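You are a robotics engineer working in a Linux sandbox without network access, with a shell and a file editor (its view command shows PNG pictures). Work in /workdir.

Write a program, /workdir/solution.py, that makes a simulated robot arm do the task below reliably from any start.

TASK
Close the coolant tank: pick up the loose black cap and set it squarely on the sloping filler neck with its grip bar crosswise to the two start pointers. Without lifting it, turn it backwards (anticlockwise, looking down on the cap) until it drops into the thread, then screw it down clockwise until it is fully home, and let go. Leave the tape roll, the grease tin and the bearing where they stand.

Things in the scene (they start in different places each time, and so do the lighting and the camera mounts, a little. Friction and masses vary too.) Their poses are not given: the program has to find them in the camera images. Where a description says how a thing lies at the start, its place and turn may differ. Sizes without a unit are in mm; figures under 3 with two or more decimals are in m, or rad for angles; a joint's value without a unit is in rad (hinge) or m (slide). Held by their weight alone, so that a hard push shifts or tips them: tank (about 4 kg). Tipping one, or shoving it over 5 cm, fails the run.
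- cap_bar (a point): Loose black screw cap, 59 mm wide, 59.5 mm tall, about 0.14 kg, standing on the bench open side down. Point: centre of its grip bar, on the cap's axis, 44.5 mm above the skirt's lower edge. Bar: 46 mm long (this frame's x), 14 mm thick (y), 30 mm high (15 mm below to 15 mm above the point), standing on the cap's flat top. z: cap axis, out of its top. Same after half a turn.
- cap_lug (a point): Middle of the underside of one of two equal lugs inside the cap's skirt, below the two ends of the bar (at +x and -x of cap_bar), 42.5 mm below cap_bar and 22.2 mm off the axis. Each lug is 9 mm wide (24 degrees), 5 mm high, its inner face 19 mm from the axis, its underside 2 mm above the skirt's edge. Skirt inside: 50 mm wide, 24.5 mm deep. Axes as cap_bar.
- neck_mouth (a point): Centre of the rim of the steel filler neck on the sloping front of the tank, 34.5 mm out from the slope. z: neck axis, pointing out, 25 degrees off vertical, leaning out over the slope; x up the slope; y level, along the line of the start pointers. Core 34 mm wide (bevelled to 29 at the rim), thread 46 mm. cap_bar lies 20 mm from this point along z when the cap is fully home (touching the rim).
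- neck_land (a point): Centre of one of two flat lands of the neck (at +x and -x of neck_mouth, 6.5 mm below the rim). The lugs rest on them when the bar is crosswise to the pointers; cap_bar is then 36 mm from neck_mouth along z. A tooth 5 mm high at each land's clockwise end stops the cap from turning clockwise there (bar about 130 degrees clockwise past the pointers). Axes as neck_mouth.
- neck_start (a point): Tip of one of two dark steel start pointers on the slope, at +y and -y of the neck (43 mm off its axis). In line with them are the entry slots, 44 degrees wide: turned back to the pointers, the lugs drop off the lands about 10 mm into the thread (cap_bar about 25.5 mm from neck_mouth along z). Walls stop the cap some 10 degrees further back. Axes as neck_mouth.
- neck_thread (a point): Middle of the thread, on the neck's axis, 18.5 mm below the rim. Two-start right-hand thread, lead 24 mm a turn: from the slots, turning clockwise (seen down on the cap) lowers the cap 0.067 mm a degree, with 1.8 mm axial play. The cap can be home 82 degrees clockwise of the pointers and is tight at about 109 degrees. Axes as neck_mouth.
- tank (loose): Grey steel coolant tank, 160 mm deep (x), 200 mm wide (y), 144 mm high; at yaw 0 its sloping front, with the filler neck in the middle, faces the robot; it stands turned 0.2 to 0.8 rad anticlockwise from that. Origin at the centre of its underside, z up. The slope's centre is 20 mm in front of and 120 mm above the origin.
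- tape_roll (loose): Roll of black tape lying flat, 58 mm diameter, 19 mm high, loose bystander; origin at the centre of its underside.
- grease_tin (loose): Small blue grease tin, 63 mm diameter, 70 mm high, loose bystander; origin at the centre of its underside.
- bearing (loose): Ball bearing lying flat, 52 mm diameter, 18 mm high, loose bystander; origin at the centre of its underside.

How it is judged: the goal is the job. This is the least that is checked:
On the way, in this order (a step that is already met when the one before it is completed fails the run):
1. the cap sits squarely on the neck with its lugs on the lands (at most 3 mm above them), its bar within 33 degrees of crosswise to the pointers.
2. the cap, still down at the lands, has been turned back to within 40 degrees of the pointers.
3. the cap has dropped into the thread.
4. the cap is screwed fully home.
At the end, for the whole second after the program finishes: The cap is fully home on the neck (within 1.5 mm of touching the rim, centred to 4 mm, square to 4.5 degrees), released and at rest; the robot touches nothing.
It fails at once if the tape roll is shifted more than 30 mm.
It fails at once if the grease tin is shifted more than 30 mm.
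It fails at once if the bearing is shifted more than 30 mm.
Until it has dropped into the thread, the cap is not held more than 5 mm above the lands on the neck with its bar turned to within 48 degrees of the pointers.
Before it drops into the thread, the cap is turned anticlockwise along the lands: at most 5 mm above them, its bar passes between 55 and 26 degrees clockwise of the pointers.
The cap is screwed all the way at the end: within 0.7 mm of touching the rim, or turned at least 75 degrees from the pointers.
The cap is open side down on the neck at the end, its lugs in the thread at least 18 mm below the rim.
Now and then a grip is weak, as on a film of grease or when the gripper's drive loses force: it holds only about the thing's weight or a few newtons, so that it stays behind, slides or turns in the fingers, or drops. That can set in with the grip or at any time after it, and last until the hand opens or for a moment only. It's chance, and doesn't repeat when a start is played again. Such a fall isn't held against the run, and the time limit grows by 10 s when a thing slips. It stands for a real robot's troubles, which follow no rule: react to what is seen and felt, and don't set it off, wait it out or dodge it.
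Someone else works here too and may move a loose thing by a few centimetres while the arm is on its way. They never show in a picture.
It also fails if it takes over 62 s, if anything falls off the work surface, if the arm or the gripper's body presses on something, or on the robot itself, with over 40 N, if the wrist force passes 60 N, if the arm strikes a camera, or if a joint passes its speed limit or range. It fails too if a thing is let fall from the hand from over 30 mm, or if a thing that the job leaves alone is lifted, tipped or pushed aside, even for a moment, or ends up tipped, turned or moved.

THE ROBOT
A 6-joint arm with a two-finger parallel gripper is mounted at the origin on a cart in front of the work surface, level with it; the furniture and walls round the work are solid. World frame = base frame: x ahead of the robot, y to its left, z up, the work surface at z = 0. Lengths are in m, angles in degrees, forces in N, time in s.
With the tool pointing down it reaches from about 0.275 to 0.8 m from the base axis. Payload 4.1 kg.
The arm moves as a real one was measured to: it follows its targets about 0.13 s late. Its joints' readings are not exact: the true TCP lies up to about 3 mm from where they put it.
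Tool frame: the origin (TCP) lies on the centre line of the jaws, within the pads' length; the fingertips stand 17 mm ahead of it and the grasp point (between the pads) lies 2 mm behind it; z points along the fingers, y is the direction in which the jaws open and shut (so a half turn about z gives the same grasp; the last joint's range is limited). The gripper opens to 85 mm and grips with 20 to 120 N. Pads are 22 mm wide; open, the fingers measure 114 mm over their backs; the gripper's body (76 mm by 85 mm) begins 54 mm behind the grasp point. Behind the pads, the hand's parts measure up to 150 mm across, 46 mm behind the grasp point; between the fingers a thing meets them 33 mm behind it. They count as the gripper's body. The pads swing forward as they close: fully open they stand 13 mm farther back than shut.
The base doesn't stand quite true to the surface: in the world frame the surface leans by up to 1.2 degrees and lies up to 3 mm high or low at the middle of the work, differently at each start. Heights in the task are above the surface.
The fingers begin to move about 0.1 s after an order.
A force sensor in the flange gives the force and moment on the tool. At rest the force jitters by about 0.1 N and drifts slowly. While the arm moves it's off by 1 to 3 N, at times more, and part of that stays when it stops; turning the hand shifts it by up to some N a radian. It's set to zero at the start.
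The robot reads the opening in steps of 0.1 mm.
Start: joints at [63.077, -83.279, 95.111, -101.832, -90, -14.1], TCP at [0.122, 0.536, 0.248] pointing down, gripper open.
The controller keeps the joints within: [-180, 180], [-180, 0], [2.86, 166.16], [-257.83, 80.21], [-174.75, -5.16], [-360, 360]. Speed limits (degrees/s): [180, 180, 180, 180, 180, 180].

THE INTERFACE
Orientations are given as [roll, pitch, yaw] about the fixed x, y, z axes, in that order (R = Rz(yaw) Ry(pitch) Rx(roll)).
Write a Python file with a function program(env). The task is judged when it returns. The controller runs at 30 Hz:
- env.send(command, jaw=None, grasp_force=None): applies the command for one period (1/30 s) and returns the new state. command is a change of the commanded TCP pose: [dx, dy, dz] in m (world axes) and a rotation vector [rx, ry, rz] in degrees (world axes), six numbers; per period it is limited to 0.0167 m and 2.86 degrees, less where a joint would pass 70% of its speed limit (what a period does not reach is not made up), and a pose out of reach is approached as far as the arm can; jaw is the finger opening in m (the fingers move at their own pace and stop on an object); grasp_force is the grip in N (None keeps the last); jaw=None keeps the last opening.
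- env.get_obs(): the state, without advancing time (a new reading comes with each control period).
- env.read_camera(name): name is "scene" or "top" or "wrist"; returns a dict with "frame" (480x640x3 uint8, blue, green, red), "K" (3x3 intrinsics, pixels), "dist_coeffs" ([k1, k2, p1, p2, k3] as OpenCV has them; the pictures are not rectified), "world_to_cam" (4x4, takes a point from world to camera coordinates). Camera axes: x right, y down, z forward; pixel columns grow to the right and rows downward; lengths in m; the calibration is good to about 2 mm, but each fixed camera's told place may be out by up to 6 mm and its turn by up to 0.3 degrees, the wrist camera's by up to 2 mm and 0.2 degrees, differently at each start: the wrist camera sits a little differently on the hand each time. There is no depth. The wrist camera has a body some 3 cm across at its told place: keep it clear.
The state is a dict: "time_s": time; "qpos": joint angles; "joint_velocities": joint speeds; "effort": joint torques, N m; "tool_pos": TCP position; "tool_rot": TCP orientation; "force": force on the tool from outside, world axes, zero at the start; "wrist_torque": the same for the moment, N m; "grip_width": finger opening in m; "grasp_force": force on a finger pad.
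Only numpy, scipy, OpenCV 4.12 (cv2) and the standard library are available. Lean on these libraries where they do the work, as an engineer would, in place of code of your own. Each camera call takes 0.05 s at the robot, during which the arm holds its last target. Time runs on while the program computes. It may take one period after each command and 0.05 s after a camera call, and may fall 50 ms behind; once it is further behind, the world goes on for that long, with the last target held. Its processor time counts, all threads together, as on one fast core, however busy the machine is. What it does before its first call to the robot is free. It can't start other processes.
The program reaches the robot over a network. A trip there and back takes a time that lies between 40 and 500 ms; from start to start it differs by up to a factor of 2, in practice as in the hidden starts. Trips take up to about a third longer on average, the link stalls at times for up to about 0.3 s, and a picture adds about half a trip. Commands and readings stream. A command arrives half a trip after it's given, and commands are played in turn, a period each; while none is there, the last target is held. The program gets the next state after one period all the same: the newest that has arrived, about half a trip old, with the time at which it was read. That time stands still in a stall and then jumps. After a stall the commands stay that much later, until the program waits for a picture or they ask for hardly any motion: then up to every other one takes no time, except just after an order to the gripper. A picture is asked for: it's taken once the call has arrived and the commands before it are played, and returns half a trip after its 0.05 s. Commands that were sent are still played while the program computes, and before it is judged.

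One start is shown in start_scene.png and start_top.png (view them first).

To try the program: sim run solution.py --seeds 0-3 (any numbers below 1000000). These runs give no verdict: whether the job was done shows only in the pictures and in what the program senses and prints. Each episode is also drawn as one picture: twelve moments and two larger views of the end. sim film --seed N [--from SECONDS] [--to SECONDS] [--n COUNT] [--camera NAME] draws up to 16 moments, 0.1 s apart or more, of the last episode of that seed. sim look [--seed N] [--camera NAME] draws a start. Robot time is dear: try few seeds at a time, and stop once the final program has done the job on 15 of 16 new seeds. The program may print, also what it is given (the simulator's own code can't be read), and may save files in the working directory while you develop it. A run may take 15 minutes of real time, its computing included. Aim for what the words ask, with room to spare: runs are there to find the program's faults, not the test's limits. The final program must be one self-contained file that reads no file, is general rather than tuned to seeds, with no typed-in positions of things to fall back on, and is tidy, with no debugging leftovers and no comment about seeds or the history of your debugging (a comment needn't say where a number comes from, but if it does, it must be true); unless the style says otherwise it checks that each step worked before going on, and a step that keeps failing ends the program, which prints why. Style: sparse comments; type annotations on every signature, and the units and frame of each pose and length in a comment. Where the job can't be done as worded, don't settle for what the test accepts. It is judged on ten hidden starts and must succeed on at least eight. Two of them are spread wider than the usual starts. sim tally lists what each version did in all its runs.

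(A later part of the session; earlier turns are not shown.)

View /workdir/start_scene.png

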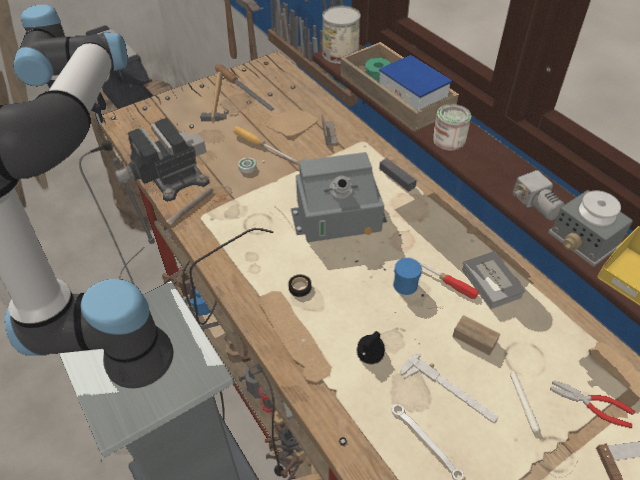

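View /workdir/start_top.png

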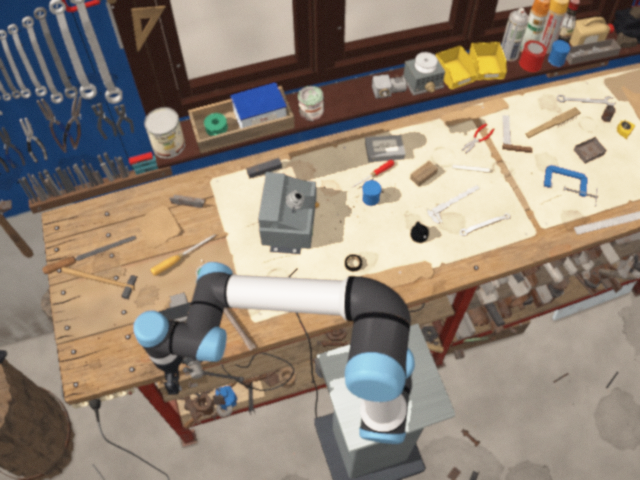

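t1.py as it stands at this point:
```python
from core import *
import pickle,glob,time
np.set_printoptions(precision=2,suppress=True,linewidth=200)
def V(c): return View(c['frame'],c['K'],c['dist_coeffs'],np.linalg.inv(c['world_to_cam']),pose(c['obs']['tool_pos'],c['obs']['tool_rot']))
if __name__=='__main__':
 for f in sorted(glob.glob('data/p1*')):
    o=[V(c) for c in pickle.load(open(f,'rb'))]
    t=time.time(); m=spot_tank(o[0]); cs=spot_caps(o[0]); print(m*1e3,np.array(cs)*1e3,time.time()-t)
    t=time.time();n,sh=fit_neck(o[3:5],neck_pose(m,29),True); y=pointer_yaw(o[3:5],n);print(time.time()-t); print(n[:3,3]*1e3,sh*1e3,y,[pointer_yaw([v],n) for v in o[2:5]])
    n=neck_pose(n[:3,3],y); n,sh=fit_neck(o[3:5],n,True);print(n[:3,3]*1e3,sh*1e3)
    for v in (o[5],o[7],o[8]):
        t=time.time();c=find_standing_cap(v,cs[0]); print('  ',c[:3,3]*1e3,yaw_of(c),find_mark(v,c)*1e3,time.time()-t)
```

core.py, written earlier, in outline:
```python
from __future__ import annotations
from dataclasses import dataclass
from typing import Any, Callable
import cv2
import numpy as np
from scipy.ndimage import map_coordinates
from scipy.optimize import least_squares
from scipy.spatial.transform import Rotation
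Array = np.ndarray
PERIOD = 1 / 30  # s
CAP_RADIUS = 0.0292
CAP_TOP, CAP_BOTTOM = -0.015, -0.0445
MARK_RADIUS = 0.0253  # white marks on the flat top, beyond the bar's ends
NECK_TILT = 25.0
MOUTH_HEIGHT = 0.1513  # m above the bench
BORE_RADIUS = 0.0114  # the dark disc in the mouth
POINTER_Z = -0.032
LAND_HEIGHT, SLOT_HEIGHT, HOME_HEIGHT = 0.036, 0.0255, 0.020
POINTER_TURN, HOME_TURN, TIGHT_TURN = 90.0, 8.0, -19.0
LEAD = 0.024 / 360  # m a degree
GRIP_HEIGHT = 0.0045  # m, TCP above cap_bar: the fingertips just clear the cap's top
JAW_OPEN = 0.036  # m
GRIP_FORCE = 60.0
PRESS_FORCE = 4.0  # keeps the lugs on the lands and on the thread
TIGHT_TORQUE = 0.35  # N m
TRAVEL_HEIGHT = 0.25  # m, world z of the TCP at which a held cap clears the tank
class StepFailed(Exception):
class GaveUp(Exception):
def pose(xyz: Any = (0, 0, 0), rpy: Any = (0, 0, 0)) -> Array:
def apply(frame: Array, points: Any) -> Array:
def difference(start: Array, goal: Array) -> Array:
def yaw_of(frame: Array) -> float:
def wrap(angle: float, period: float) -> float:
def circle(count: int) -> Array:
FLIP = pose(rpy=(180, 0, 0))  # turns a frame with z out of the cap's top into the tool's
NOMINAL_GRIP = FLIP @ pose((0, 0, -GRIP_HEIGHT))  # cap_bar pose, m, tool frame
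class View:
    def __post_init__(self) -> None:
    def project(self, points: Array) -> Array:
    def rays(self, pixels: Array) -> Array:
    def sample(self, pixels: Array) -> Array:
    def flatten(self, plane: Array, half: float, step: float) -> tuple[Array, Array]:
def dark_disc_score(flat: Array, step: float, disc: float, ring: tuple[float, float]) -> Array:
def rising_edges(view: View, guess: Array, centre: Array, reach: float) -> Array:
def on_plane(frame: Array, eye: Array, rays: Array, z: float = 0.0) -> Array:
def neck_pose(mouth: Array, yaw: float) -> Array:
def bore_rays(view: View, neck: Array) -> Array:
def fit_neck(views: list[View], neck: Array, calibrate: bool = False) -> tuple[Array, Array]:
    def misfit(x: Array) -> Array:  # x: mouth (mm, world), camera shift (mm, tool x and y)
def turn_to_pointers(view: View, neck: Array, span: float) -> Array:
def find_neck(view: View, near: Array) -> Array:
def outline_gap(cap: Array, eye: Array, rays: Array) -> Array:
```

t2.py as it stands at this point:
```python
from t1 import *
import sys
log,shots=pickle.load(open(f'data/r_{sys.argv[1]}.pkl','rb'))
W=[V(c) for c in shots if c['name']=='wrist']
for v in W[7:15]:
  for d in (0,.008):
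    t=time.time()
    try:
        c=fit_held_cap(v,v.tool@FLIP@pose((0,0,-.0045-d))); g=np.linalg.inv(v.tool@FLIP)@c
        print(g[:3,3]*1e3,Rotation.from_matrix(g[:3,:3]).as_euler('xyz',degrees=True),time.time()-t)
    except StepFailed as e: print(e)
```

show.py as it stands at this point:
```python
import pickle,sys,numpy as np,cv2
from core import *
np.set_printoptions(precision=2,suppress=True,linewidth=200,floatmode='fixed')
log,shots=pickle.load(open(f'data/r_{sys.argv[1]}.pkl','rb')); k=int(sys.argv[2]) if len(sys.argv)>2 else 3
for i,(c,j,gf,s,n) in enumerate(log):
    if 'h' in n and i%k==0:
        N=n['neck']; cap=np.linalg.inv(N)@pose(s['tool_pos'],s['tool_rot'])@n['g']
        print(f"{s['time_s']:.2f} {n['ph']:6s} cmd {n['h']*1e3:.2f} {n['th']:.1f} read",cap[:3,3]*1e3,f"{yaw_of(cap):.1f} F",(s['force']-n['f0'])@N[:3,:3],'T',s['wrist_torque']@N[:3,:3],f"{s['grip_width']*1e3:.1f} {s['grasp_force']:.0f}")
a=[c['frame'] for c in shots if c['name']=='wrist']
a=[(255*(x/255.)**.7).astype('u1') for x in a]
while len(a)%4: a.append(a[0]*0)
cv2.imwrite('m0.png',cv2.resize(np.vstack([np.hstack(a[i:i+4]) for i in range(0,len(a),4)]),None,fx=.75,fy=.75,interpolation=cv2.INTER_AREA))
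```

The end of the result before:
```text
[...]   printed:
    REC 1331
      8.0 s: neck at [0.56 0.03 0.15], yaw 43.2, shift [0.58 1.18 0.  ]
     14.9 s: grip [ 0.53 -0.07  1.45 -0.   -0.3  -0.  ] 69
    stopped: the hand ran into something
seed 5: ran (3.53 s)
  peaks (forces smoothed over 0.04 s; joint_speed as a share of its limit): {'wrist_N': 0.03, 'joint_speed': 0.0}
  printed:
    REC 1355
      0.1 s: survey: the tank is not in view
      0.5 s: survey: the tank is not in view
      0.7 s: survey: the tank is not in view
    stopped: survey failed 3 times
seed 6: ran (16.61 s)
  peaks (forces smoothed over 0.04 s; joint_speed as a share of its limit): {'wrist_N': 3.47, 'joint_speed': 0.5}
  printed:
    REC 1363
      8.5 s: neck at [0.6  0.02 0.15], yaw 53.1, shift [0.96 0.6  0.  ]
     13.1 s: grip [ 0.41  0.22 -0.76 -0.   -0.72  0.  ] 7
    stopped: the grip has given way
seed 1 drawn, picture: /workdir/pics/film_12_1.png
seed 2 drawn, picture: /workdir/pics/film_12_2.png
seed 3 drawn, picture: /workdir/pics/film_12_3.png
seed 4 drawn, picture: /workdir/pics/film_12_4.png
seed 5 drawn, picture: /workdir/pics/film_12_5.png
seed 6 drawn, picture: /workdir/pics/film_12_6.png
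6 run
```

```bash
cd /workdir; cat > show2.py <<'E'
import pickle,sys,numpy as np,cv2
np.set_printoptions(precision=2,suppress=True,linewidth=200,floatmode='fixed')
log,shots=pickle.load(open(f'data/r_{sys.argv[1]}.pkl','rb')); t0,t1=map(float,sys.argv[2:4]); k=int(sys.argv[4])
for i,(c,j,gf,s,n) in enumerate(log):
    if t0<=s['time_s']<=t1 and i%k==0: print(f"{s['time_s']:.2f}",s['tool_pos']*1e3,'F',s['force'],'T',s['wrist_torque'],f"{s['grip_width']*1e3:.1f} {s['grasp_force']:.0f}")
a=[cv2.putText((255*(c['frame']/255.)**.7).astype('u1'),f"{c['obs']['time_s']:.1f}",(5,25),0,1,(0,0,255),2) for c in shots if t0<=c['obs']['time_s']<=t1]
while len(a)%4 or not a: a.append(np.zeros((480,640,3),'u1'))
cv2.imwrite(sys.argv[5] if len(sys.argv)>5 else 'm0.png',cv2.resize(np.vstack([np.hstack(a[i:i+4]) for i in range(0,len(a),4)]),None,fx=.75,fy=.75,interpolation=cv2.INTER_AREA))
E
python3 show2.py 1322 16 22 3 m0.png; echo; python3 show2.py 1331 12.5 19 3 m1.png; echo; python3 show2.py 1363 12 17 3 m2.png; python3 -c "
import cv2,numpy as np
cv2.imwrite('m.png',np.vstack([cv2.imread(f'm{i}.png') for i in range(3)]))
from t1 import *
log,shots=pickle.load(open('data/r_1355.pkl','rb')); v=V(shots[0])
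flat,points,reach=bench_map(v,.11,.006); value, b = flat.sum(axis=2), flat[..., 0] / (flat[..., 2] + 1)
paper = reach & (value > np.percentile(value[reach], 70)); print(np.median(flat[paper],0)); print((b/np.median(b[paper]))[80:130:4,65:110:4]); print(value[80:130:4,65:110:4])
"
```

View /workdir/m.png

```text
16.07 [555.30 -30.00 242.81] F [-1.23 -0.85 -2.41] T [-0.64  0.24  0.03] 13.0 59
16.17 [555.17 -27.82 225.65] F [-0.98  1.62 -1.28] T [-0.81  0.27  0.03] 13.0 59
16.27 [554.80 -27.22 206.20] F [ 0.44  0.79 -4.54] T [-0.95  0.30  0.02] 13.0 59
16.38 [554.64 -27.07 198.48] F [-0.47 -1.54 -2.72] T [-0.89  0.28 -0.00] 13.0 59
16.48 [554.76 -27.10 196.93] F [-0.73 -0.81 -2.89] T [-0.87  0.28  0.02] 13.0 59
16.77 [554.81 -27.11 196.59] F [-0.84 -0.77 -2.20] T [-0.86  0.27  0.02] 13.0 59
16.86 [555.03 -26.43 196.76] F [-0.47 -1.10 -3.29] T [-1.01  0.33  0.03] 13.0 59
16.97 [557.70 -17.88 199.18] F [-1.24 -3.89 -1.35] T [-1.04  0.33  0.01] 13.0 59
17.07 [563.01  -0.60 204.24] F [-0.63 -1.12 -4.02] T [-0.82  0.25  0.01] 13.0 59
17.17 [566.82  12.20 207.78] F [ 0.55  1.04 -1.81] T [-0.64  0.21  0.00] 13.0 59
17.27 [568.95  19.34 205.42] F [-0.40 -1.74 -3.05] T [-0.78  0.26  0.01] 13.0 59
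17.37 [569.69  22.46 201.19] F [ 0.45 -1.15 -4.34] T [-0.86  0.29 -0.00] 13.0 59
17.46 [569.93  23.17 200.11] F [-0.04 -0.93 -2.26] T [-0.86  0.26  0.02] 13.0 59
17.93 [570.06  23.33 199.87] F [-0.44 -0.40 -2.61] T [-0.88  0.27  0.01] 13.0 59
18.03 [570.05  23.33 199.87] F [-0.33 -1.05 -2.38] T [-0.87  0.29  0.01] 13.0 59
18.13 [570.06  23.33 199.87] F [-0.55 -0.64 -2.43] T [-0.88  0.28  0.00] 13.0 59
18.23 [570.06  23.33 199.86] F [-0.43 -0.80 -2.52] T [-0.87  0.27  0.02] 13.0 59
18.32 [570.05  23.33 199.87] F [-0.51 -0.81 -2.37] T [-0.88  0.27  0.01] 13.0 59
18.43 [570.06  23.34 199.87] F [-0.62 -1.00 -2.79] T [-0.87  0.29  0.01] 13.0 59
18.53 [570.06  23.33 199.86] F [-0.22 -0.71 -2.25] T [-0.87  0.28  0.00] 13.0 59
18.63 [570.05  23.33 199.86] F [-0.12 -0.45 -2.49] T [-0.87  0.28  0.00] 13.0 59
18.73 [570.06  23.33 199.86] F [-0.55 -0.73 -2.63] T [-0.87  0.28  0.01] 13.0 59
18.83 [570.06  23.33 199.87] F [-0.90 -0.54 -2.53] T [-0.87  0.27  0.01] 13.0 59

12.52 [ 484.11 -265.73   85.00] F [ 2.22 -0.62  0.68] T [ 0.00 -0.07  0.01] 36.0 0
12.62 [ 484.17 -265.70   77.26] F [ 1.55 -0.26  1.79] T [-0.02 -0.06  0.00] 36.0 0
12.71 [ 484.19 -265.66   69.85] F [ 1.90 -0.67  0.42] T [-0.04 -0.07  0.00] 36.0 0
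12.82 [ 484.20 -265.58   60.26] F [2.85 0.28 0.07] T [-0.02 -0.06  0.01] 36.0 0
12.92 [ 484.20 -265.52   53.47] F [ 1.11 -1.03  0.58] T [-0.04 -0.05 -0.00] 36.0 0
13.03 [ 484.18 -265.48   49.80] F [ 1.75 -0.58  0.38] T [-0.03 -0.05  0.00] 36.0 0
13.12 [ 484.37 -265.69   49.47] F [-0.89  1.66 10.97] T [ 0.50  0.87 -0.05] 36.0 5
13.22 [ 484.45 -265.75   49.48] F [-1.08  1.57 11.20] T [ 0.50  0.92 -0.05] 36.0 5
13.32 [ 484.45 -265.76   49.47] F [-0.94  2.37 12.01] T [ 0.51  0.91 -0.05] 36.0 5
13.42 [ 484.45 -265.76   49.47] F [-1.14  2.34 11.47] T [ 0.51  0.92 -0.05] 36.0 5
13.52 [ 484.46 -265.76   49.47] F [-0.92  1.96 11.51] T [ 0.51  0.92 -0.04] 36.0 5
13.62 [ 484.45 -265.76   49.47] F [-1.09  1.94 11.72] T [ 0.51  0.92 -0.05] 36.0 5
13.71 [ 484.46 -265.76   49.47] F [-0.91  2.40 11.81] T [ 0.51  0.93 -0.04] 36.0 5
13.82 [ 484.45 -265.76   49.47] F [-1.17  2.14 11.33] T [ 0.52  0.92 -0.04] 36.0 5
13.92 [ 484.46 -265.77   49.48] F [-1.13  2.07 11.86] T [ 0.52  0.92 -0.04] 36.0 5
14.03 [ 484.45 -265.76   49.47] F [-1.08  2.08 11.53] T [ 0.51  0.92 -0.04] 36.0 5
14.12 [ 484.45 -265.76   49.47] F [-1.07  2.04 11.41] T [ 0.51  0.92 -0.04] 36.0 5
14.22 [ 484.45 -265.76   49.47] F [-1.24  2.12 11.53] T [ 0.51  0.92 -0.04] 36.0 5
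14.32 [ 484.45 -265.76   49.47] F [-1.04  1.94 11.36] T [ 0.51  0.92 -0.03] 36.0 5
14.42 [ 484.45 -265.75   49.47] F [-0.81  2.36 11.51] T [ 0.51  0.92 -0.05] 36.0 5
14.52 [ 484.46 -265.75   49.47] F [-1.12  2.15 11.83] T [ 0.51  0.92 -0.04] 36.0 5
14.62 [ 484.56 -266.47   50.06] F [-5.61 -2.55 22.80] T [-0.61  1.95  0.04] 25.3 12
14.72 [ 485.09 -266.45   50.54] F [-4.05  0.35 25.14] T [ 0.02  2.17 -0.04] 13.2 69
14.82 [ 485.03 -266.49   50.60] F [-0.48  0.43 24.07] T [ 0.11  1.28 -0.02] 13.2 69
15.04 [ 485.02 -266.49   50.64] F [ 0.10 -0.41 22.47] T [-0.07  1.12 -0.03] 13.2 69
15.15 [ 484.23 -265.58   52.27] F [ 1.68 -0.32 -4.18] T [ 0.02 -0.01  0.00] 13.0 61
15.24 [ 484.66 -265.97   56.91] F [ 2.54 -1.49  0.79] T [-0.08 -0.15  0.00] 13.0 61
15.33 [ 484.59 -266.07   52.96] F [ 2.67 -1.33 -2.33] T [-0.02 -0.03  0.00] 13.0 61
15.44 [ 484.59 -266.14   51.27] F [ 1.54 -0.17 -0.26] T [-0.02 -0.05  0.00] 13.0 61
15.68 [ 484.70 -266.24   51.11] F [1.23 0.06 1.98] T [ 0.08  0.15 -0.01] 13.0 61
15.77 [ 484.71 -266.23   51.12] F [ 0.93 -0.33  1.59] T [ 0.08  0.16 -0.01] 13.0 61
15.88 [ 484.70 -266.24   51.11] F [ 1.12 -0.06  1.56] T [ 0.10  0.15 -0.01] 13.0 61
15.98 [ 484.71 -266.24   51.12] F [ 1.36 -0.11  1.67] T [ 0.09  0.15 -0.01] 13.0 61
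16.08 [ 484.71 -266.23   51.12] F [1.23 0.05 1.95] T [ 0.09  0.15 -0.01] 13.0 61
16.18 [ 484.70 -266.24   51.12] F [ 1.08 -0.10  1.87] T [ 0.09  0.16 -0.01] 13.0 61
16.28 [ 484.71 -266.24   51.12] F [ 1.38 -0.10  1.57] T [ 0.09  0.16 -0.01] 13.0 61
16.38 [ 484.70 -266.23   51.12] F [ 1.38 -0.24  1.48] T [ 0.09  0.15 -0.00] 13.0 61
16.48 [ 484.71 -266.24   51.12] F [ 1.05 -0.06  1.58] T [ 0.09  0.15 -0.01] 13.0 61
16.58 [ 484.71 -266.24   51.12] F [ 1.29 -0.31  1.37] T [ 0.09  0.16 -0.01] 13.0 61

12.02 [ 581.33 -220.21   63.85] F [ 1.09 -3.17  0.89] T [-0.10 -0.04  0.09] 36.0 0
12.13 [ 581.19 -220.11   54.68] F [ 2.20 -3.18  0.23] T [-0.08 -0.05  0.10] 36.0 0
12.22 [ 581.10 -220.06   49.99] F [ 1.50 -2.91  0.58] T [-0.12 -0.03  0.10] 36.0 0
12.22 [ 581.10 -220.06   49.99] F [ 1.50 -2.91  0.58] T [-0.12 -0.03  0.10] 36.0 0
12.43 [ 581.13 -220.07   47.86] F [ 1.37 -3.36  1.44] T [-0.15 -0.02  0.09] 36.0 0
12.53 [ 581.16 -220.08   47.82] F [ 1.50 -3.71  1.82] T [-0.16 -0.02  0.11] 36.0 0
12.63 [ 581.16 -220.09   47.82] F [ 1.62 -3.67  1.79] T [-0.16 -0.02  0.11] 34.6 0
12.73 [ 581.16 -220.09   47.81] F [ 1.55 -3.66  1.49] T [-0.17 -0.03  0.10] 20.3 0
12.83 [ 581.28 -220.16   48.01] F [ 1.57 -3.42  2.91] T [-0.16 -0.10  0.09] 13.0 60
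13.13 [ 581.22 -220.12   47.89] F [ 1.84 -3.40  1.05] T [-0.13 -0.10  0.10] 13.9 7
13.23 [ 581.18 -220.11   47.93] F [ 2.03 -3.53  0.06] T [-0.15 -0.08  0.11] 13.9 6
13.33 [ 580.94 -219.97   51.20] F [ 2.25 -4.49 -1.84] T [-0.13 -0.06  0.12] 13.9 6
13.43 [ 581.19 -220.09   58.87] F [ 0.58 -2.77 -0.04] T [ 0.02 -0.04  0.09] 13.9 4
13.53 [ 581.26 -220.12   62.11] F [ 1.76 -2.86 -0.83] T [-0.04 -0.04  0.11] 13.9 6
13.95 [ 581.15 -220.08   62.77] F [ 1.46 -3.86 -0.66] T [-0.13 -0.09  0.11] 13.8 6
14.04 [ 581.14 -220.09   62.77] F [ 1.96 -4.10 -0.53] T [-0.14 -0.09  0.11] 13.8 6
14.14 [ 581.15 -220.08   62.78] F [ 2.00 -4.19 -0.88] T [-0.13 -0.09  0.11] 13.8 6
14.23 [ 581.14 -220.08   62.77] F [ 1.88 -4.05 -0.90] T [-0.14 -0.08  0.12] 13.8 6
14.35 [ 581.15 -220.08   62.77] F [ 2.00 -4.25 -0.41] T [-0.13 -0.09  0.11] 13.8 6
14.44 [ 581.14 -220.07   62.77] F [ 1.72 -3.92 -0.95] T [-0.13 -0.08  0.11] 13.8 6
14.55 [ 581.15 -220.08   62.77] F [ 1.53 -4.01 -0.62] T [-0.14 -0.09  0.12] 13.8 6
14.59 [ 581.14 -220.08   62.78] F [ 2.15 -3.71 -0.53] T [-0.12 -0.09  0.11] 13.8 6
14.59 [ 581.14 -220.08   62.78] F [ 2.15 -3.71 -0.53] T [-0.12 -0.09  0.11] 13.8 6
14.85 [ 581.14 -220.08   62.77] F [ 1.81 -3.91 -0.53] T [-0.13 -0.09  0.11] 13.8 6
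[191. 219. 218.]
[[1.02 1.03 1.   0.98 0.99 0.99 0.98 0.97 0.97 0.96 0.97 0.99]
 [1.03 1.02 1.02 0.99 0.99 0.93 0.92 0.88 0.96 0.96 0.97 0.99]
 [0.99 0.98 1.   1.   0.57 1.14 1.12 0.99 0.96 0.96 0.96 0.98]
 [0.99 0.99 0.99 1.14 1.12 1.16 1.12 1.11 0.97 0.97 0.98 0.98]
 [0.91 0.94 1.12 1.11 1.11 1.16 1.12 1.14 1.1  0.96 0.98 1.  ]
 [0.88 1.12 1.14 1.12 1.14 1.14 1.13 1.14 1.14 0.92 0.98 0.99]
 [1.14 1.21 1.14 1.14 1.14 1.14 1.14 1.14 1.14 1.13 0.99 0.99]
 [1.12 1.14 1.09 1.16 1.13 1.15 1.13 1.14 1.15 1.12 0.99 0.99]
 [1.01 1.12 1.11 1.14 1.14 1.15 1.12 1.13 1.13 1.14 1.14 0.99]
 [0.82 1.05 1.13 1.14 1.14 1.1  1.1  1.1  1.13 1.13 1.14 1.13]
 [0.8  0.79 1.14 1.14 1.13 1.13 1.08 1.11 1.13 1.14 1.13 1.13]
 [1.11 0.86 0.77 1.14 1.13 1.14 1.11 1.1  1.13 1.15 1.13 1.14]
 [1.04 1.2  0.77 0.76 1.14 1.15 1.14 1.13 1.15 1.14 1.14 1.14]]
[[633. 632. 628. 623. 626. 627. 624. 619. 623. 617. 620. 625.]
 [632. 633. 632. 624. 626. 435. 595. 563. 616. 616. 618. 626.]
 [627. 618. 629. 628. 239. 186. 176. 374. 614. 619. 617. 622.]
 [627. 625. 622. 183. 185. 185. 191. 228. 541. 618. 622. 622.]
 [593. 605. 181. 187. 193. 195. 194. 208. 312. 617. 621. 628.]
 [556. 181. 192. 190. 195. 195. 281. 421. 350. 597. 622. 626.]
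 [183. 173. 186. 186. 192. 357. 440. 449. 449. 223. 626. 627.]
 [197. 177. 196. 185. 405. 447. 456. 446. 447. 389. 382. 627.]
 [573. 182. 186. 413. 451. 414. 332. 449. 442. 446. 245. 626.]
 [471. 211. 422. 448. 454. 238. 456. 333. 444. 446. 451. 344.]
 [439. 463. 378. 454. 447. 453. 431. 466. 441. 446. 355. 426.]
 [466. 369. 462. 439. 448. 445. 480. 361. 414. 396. 420. 422.]
 [339. 397. 457. 479. 445. 448. 446. 385. 418. 419. 422. 415.]]
```

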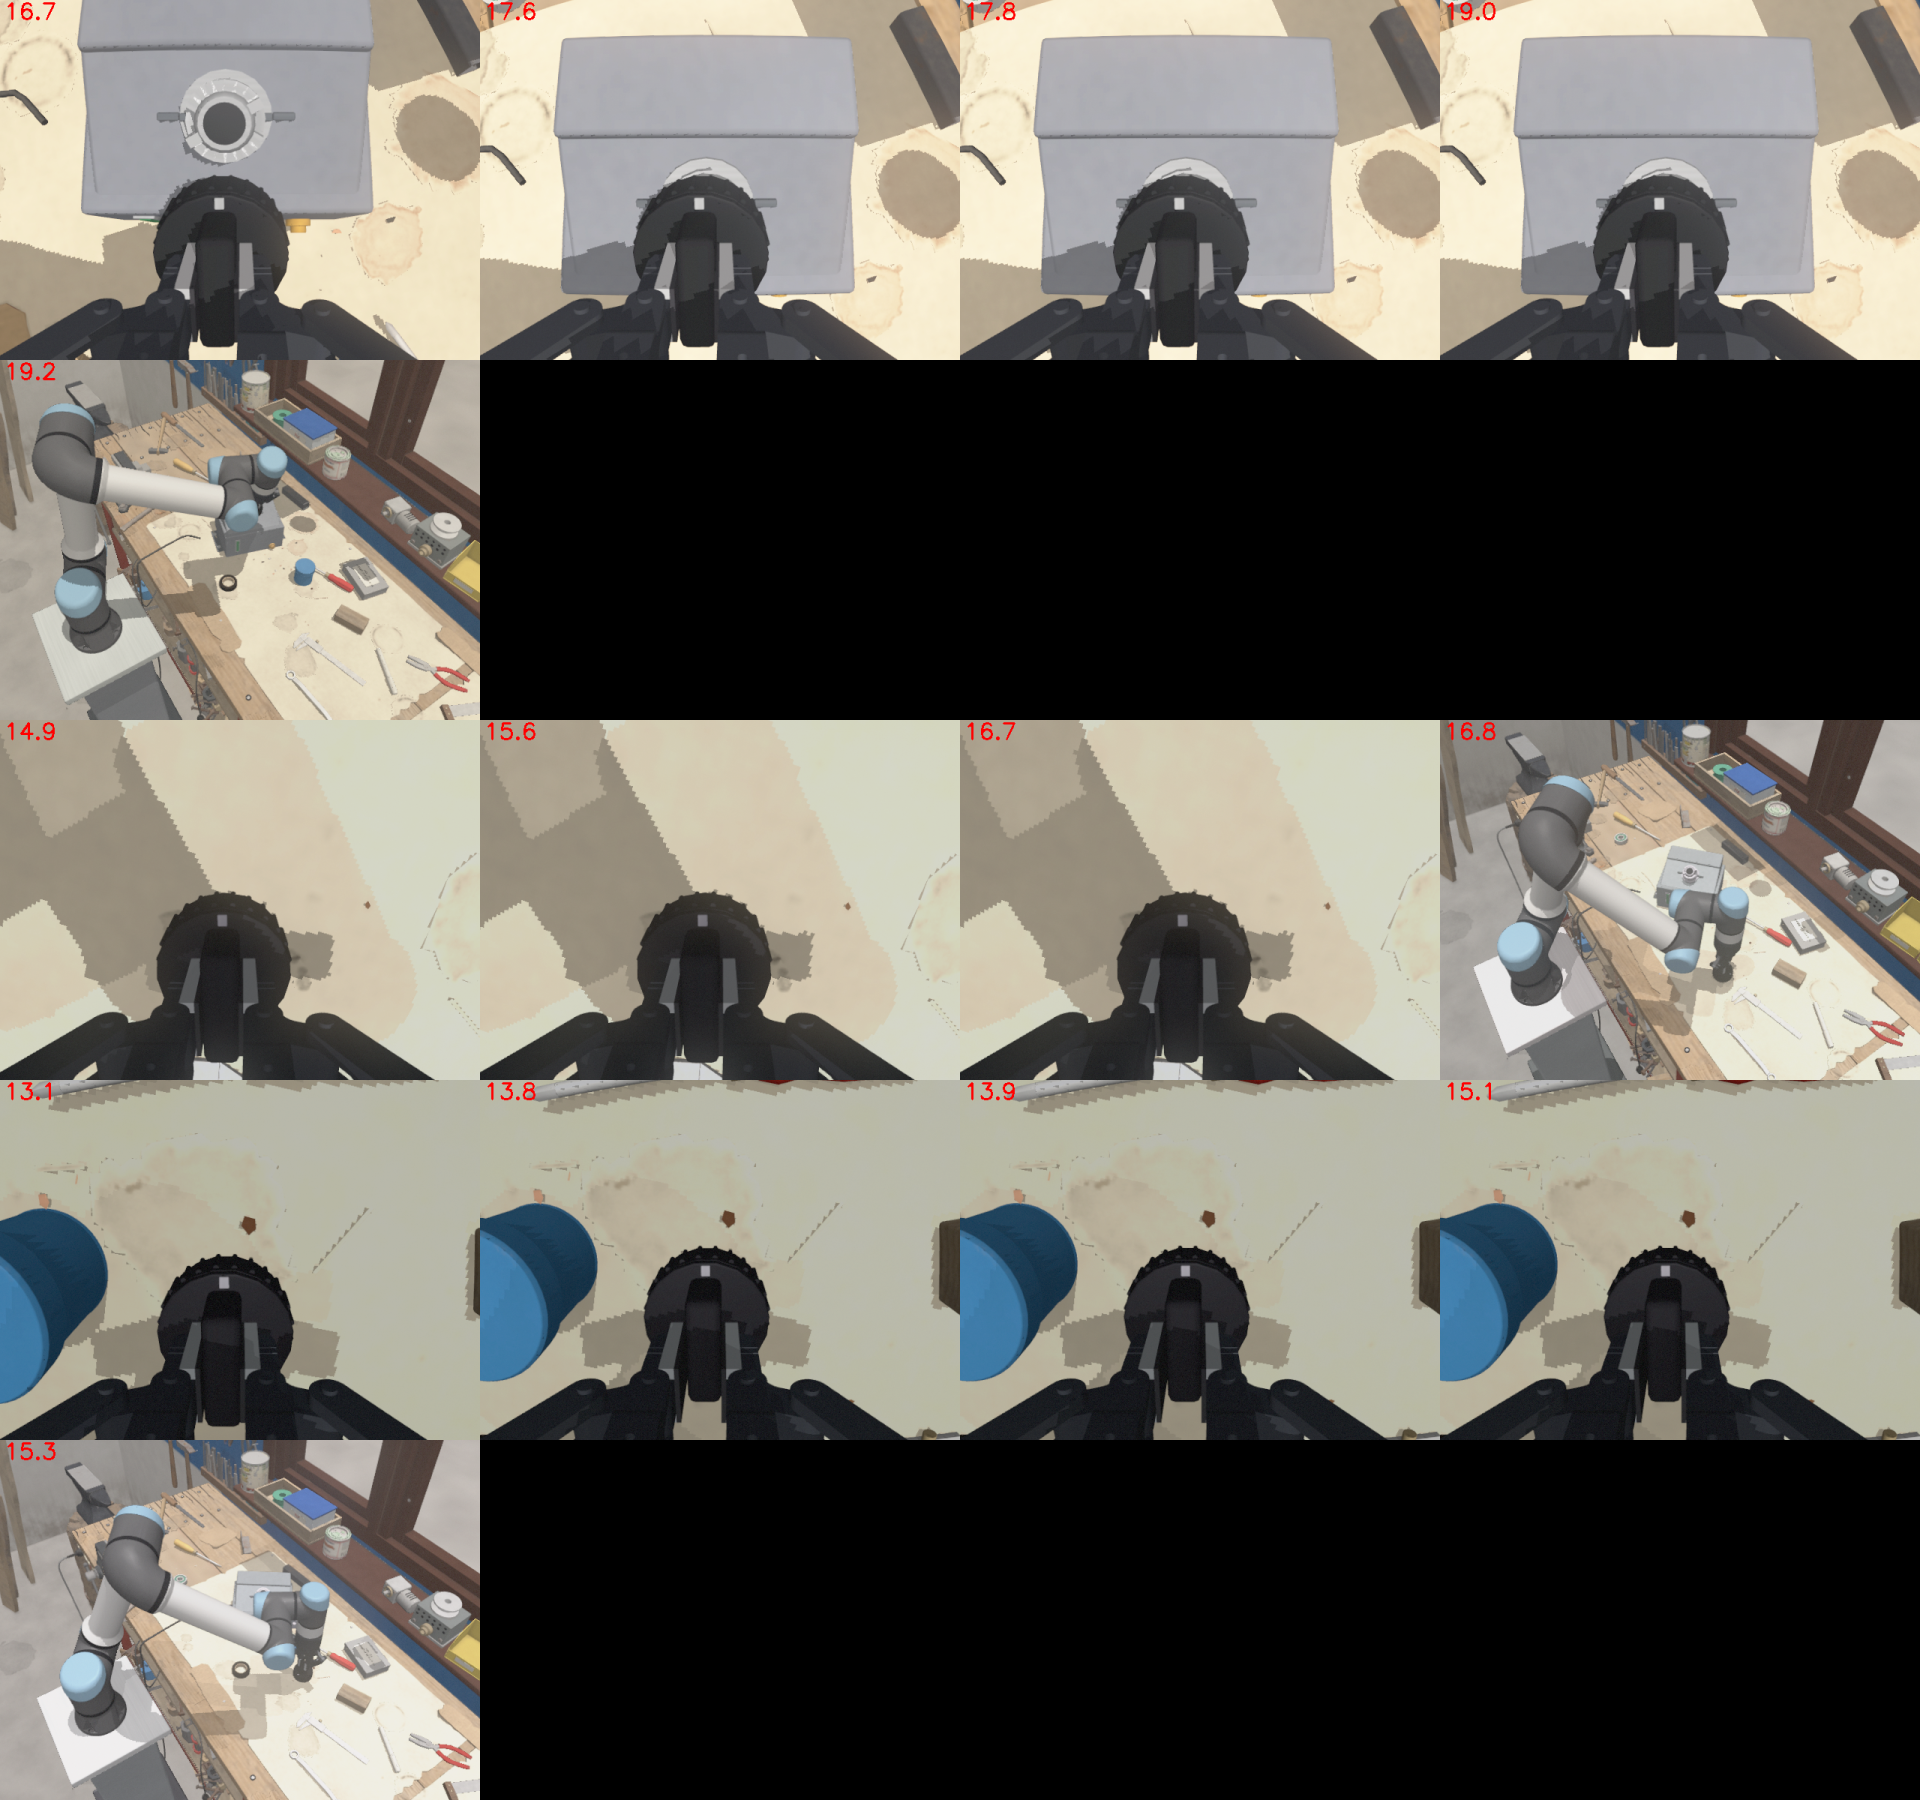

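```bash
cd /workdir; cat > t3.py <<'E'
from t1 import *
import core,sys
tiles=[]
orig=core.rising_edges; last=[]
def re(view,guess,centre,reach):
    e=orig(view,guess,centre,reach); last.append(e); return e
core.rising_edges=re
def draw(v,es):
    c=es[-1].mean(0).astype(int); x0,y0=c[0]-120,min(max(c[1]-100,0),240)
    im=cv2.resize((255*(v.image[y0:y0+240,x0:x0+240]/255.)**.6).astype('u1'),None,fx=2.5,fy=2.5)
    for e,col in zip(es,[(0,0,255),(0,255,0),(255,0,0)]):
        for p in e: cv2.circle(im,tuple((((p-[x0,y0])+.5)*2.5).astype(int)),2,col,-1)
    tiles.append(im)
log,shots=pickle.load(open('data/r_1322.pkl','rb')); v=[V(c) for c in shots if 17.5<c['obs']['time_s']<17.7][0]
c=fit_outline(v,v.tool@NOMINAL_GRIP,115,(16,6)); print(difference(NOMINAL_GRIP,np.linalg.inv(v.tool)@c)*1e3, find_mark(v,c)); draw(v,last)
log,shots=pickle.load(open('data/r_1331.pkl','rb')); W=[V(c) for c in shots if 8.1<c['obs']['time_s']<13]
for v in W:
    last.clear(); c=find_standing_cap(v,np.array([.484,-.265,.0445])); print(v.tool[:3,3]*1e3,c[:3,3]*1e3); draw(v,last)
cv2.imwrite('m.png',np.hstack(tiles))
E
python3 t3.py
```

View /workdir/m.png

```text
[ -1.11  -2.39  -0.45   0.   -16.1   -0.  ] [-0.02  0.02]
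[ 476.   -263.99  164.53] [ 482.94 -264.82   44.68]
[ 483.98 -265.67   89.68] [ 483.38 -266.48   44.4 ]
```

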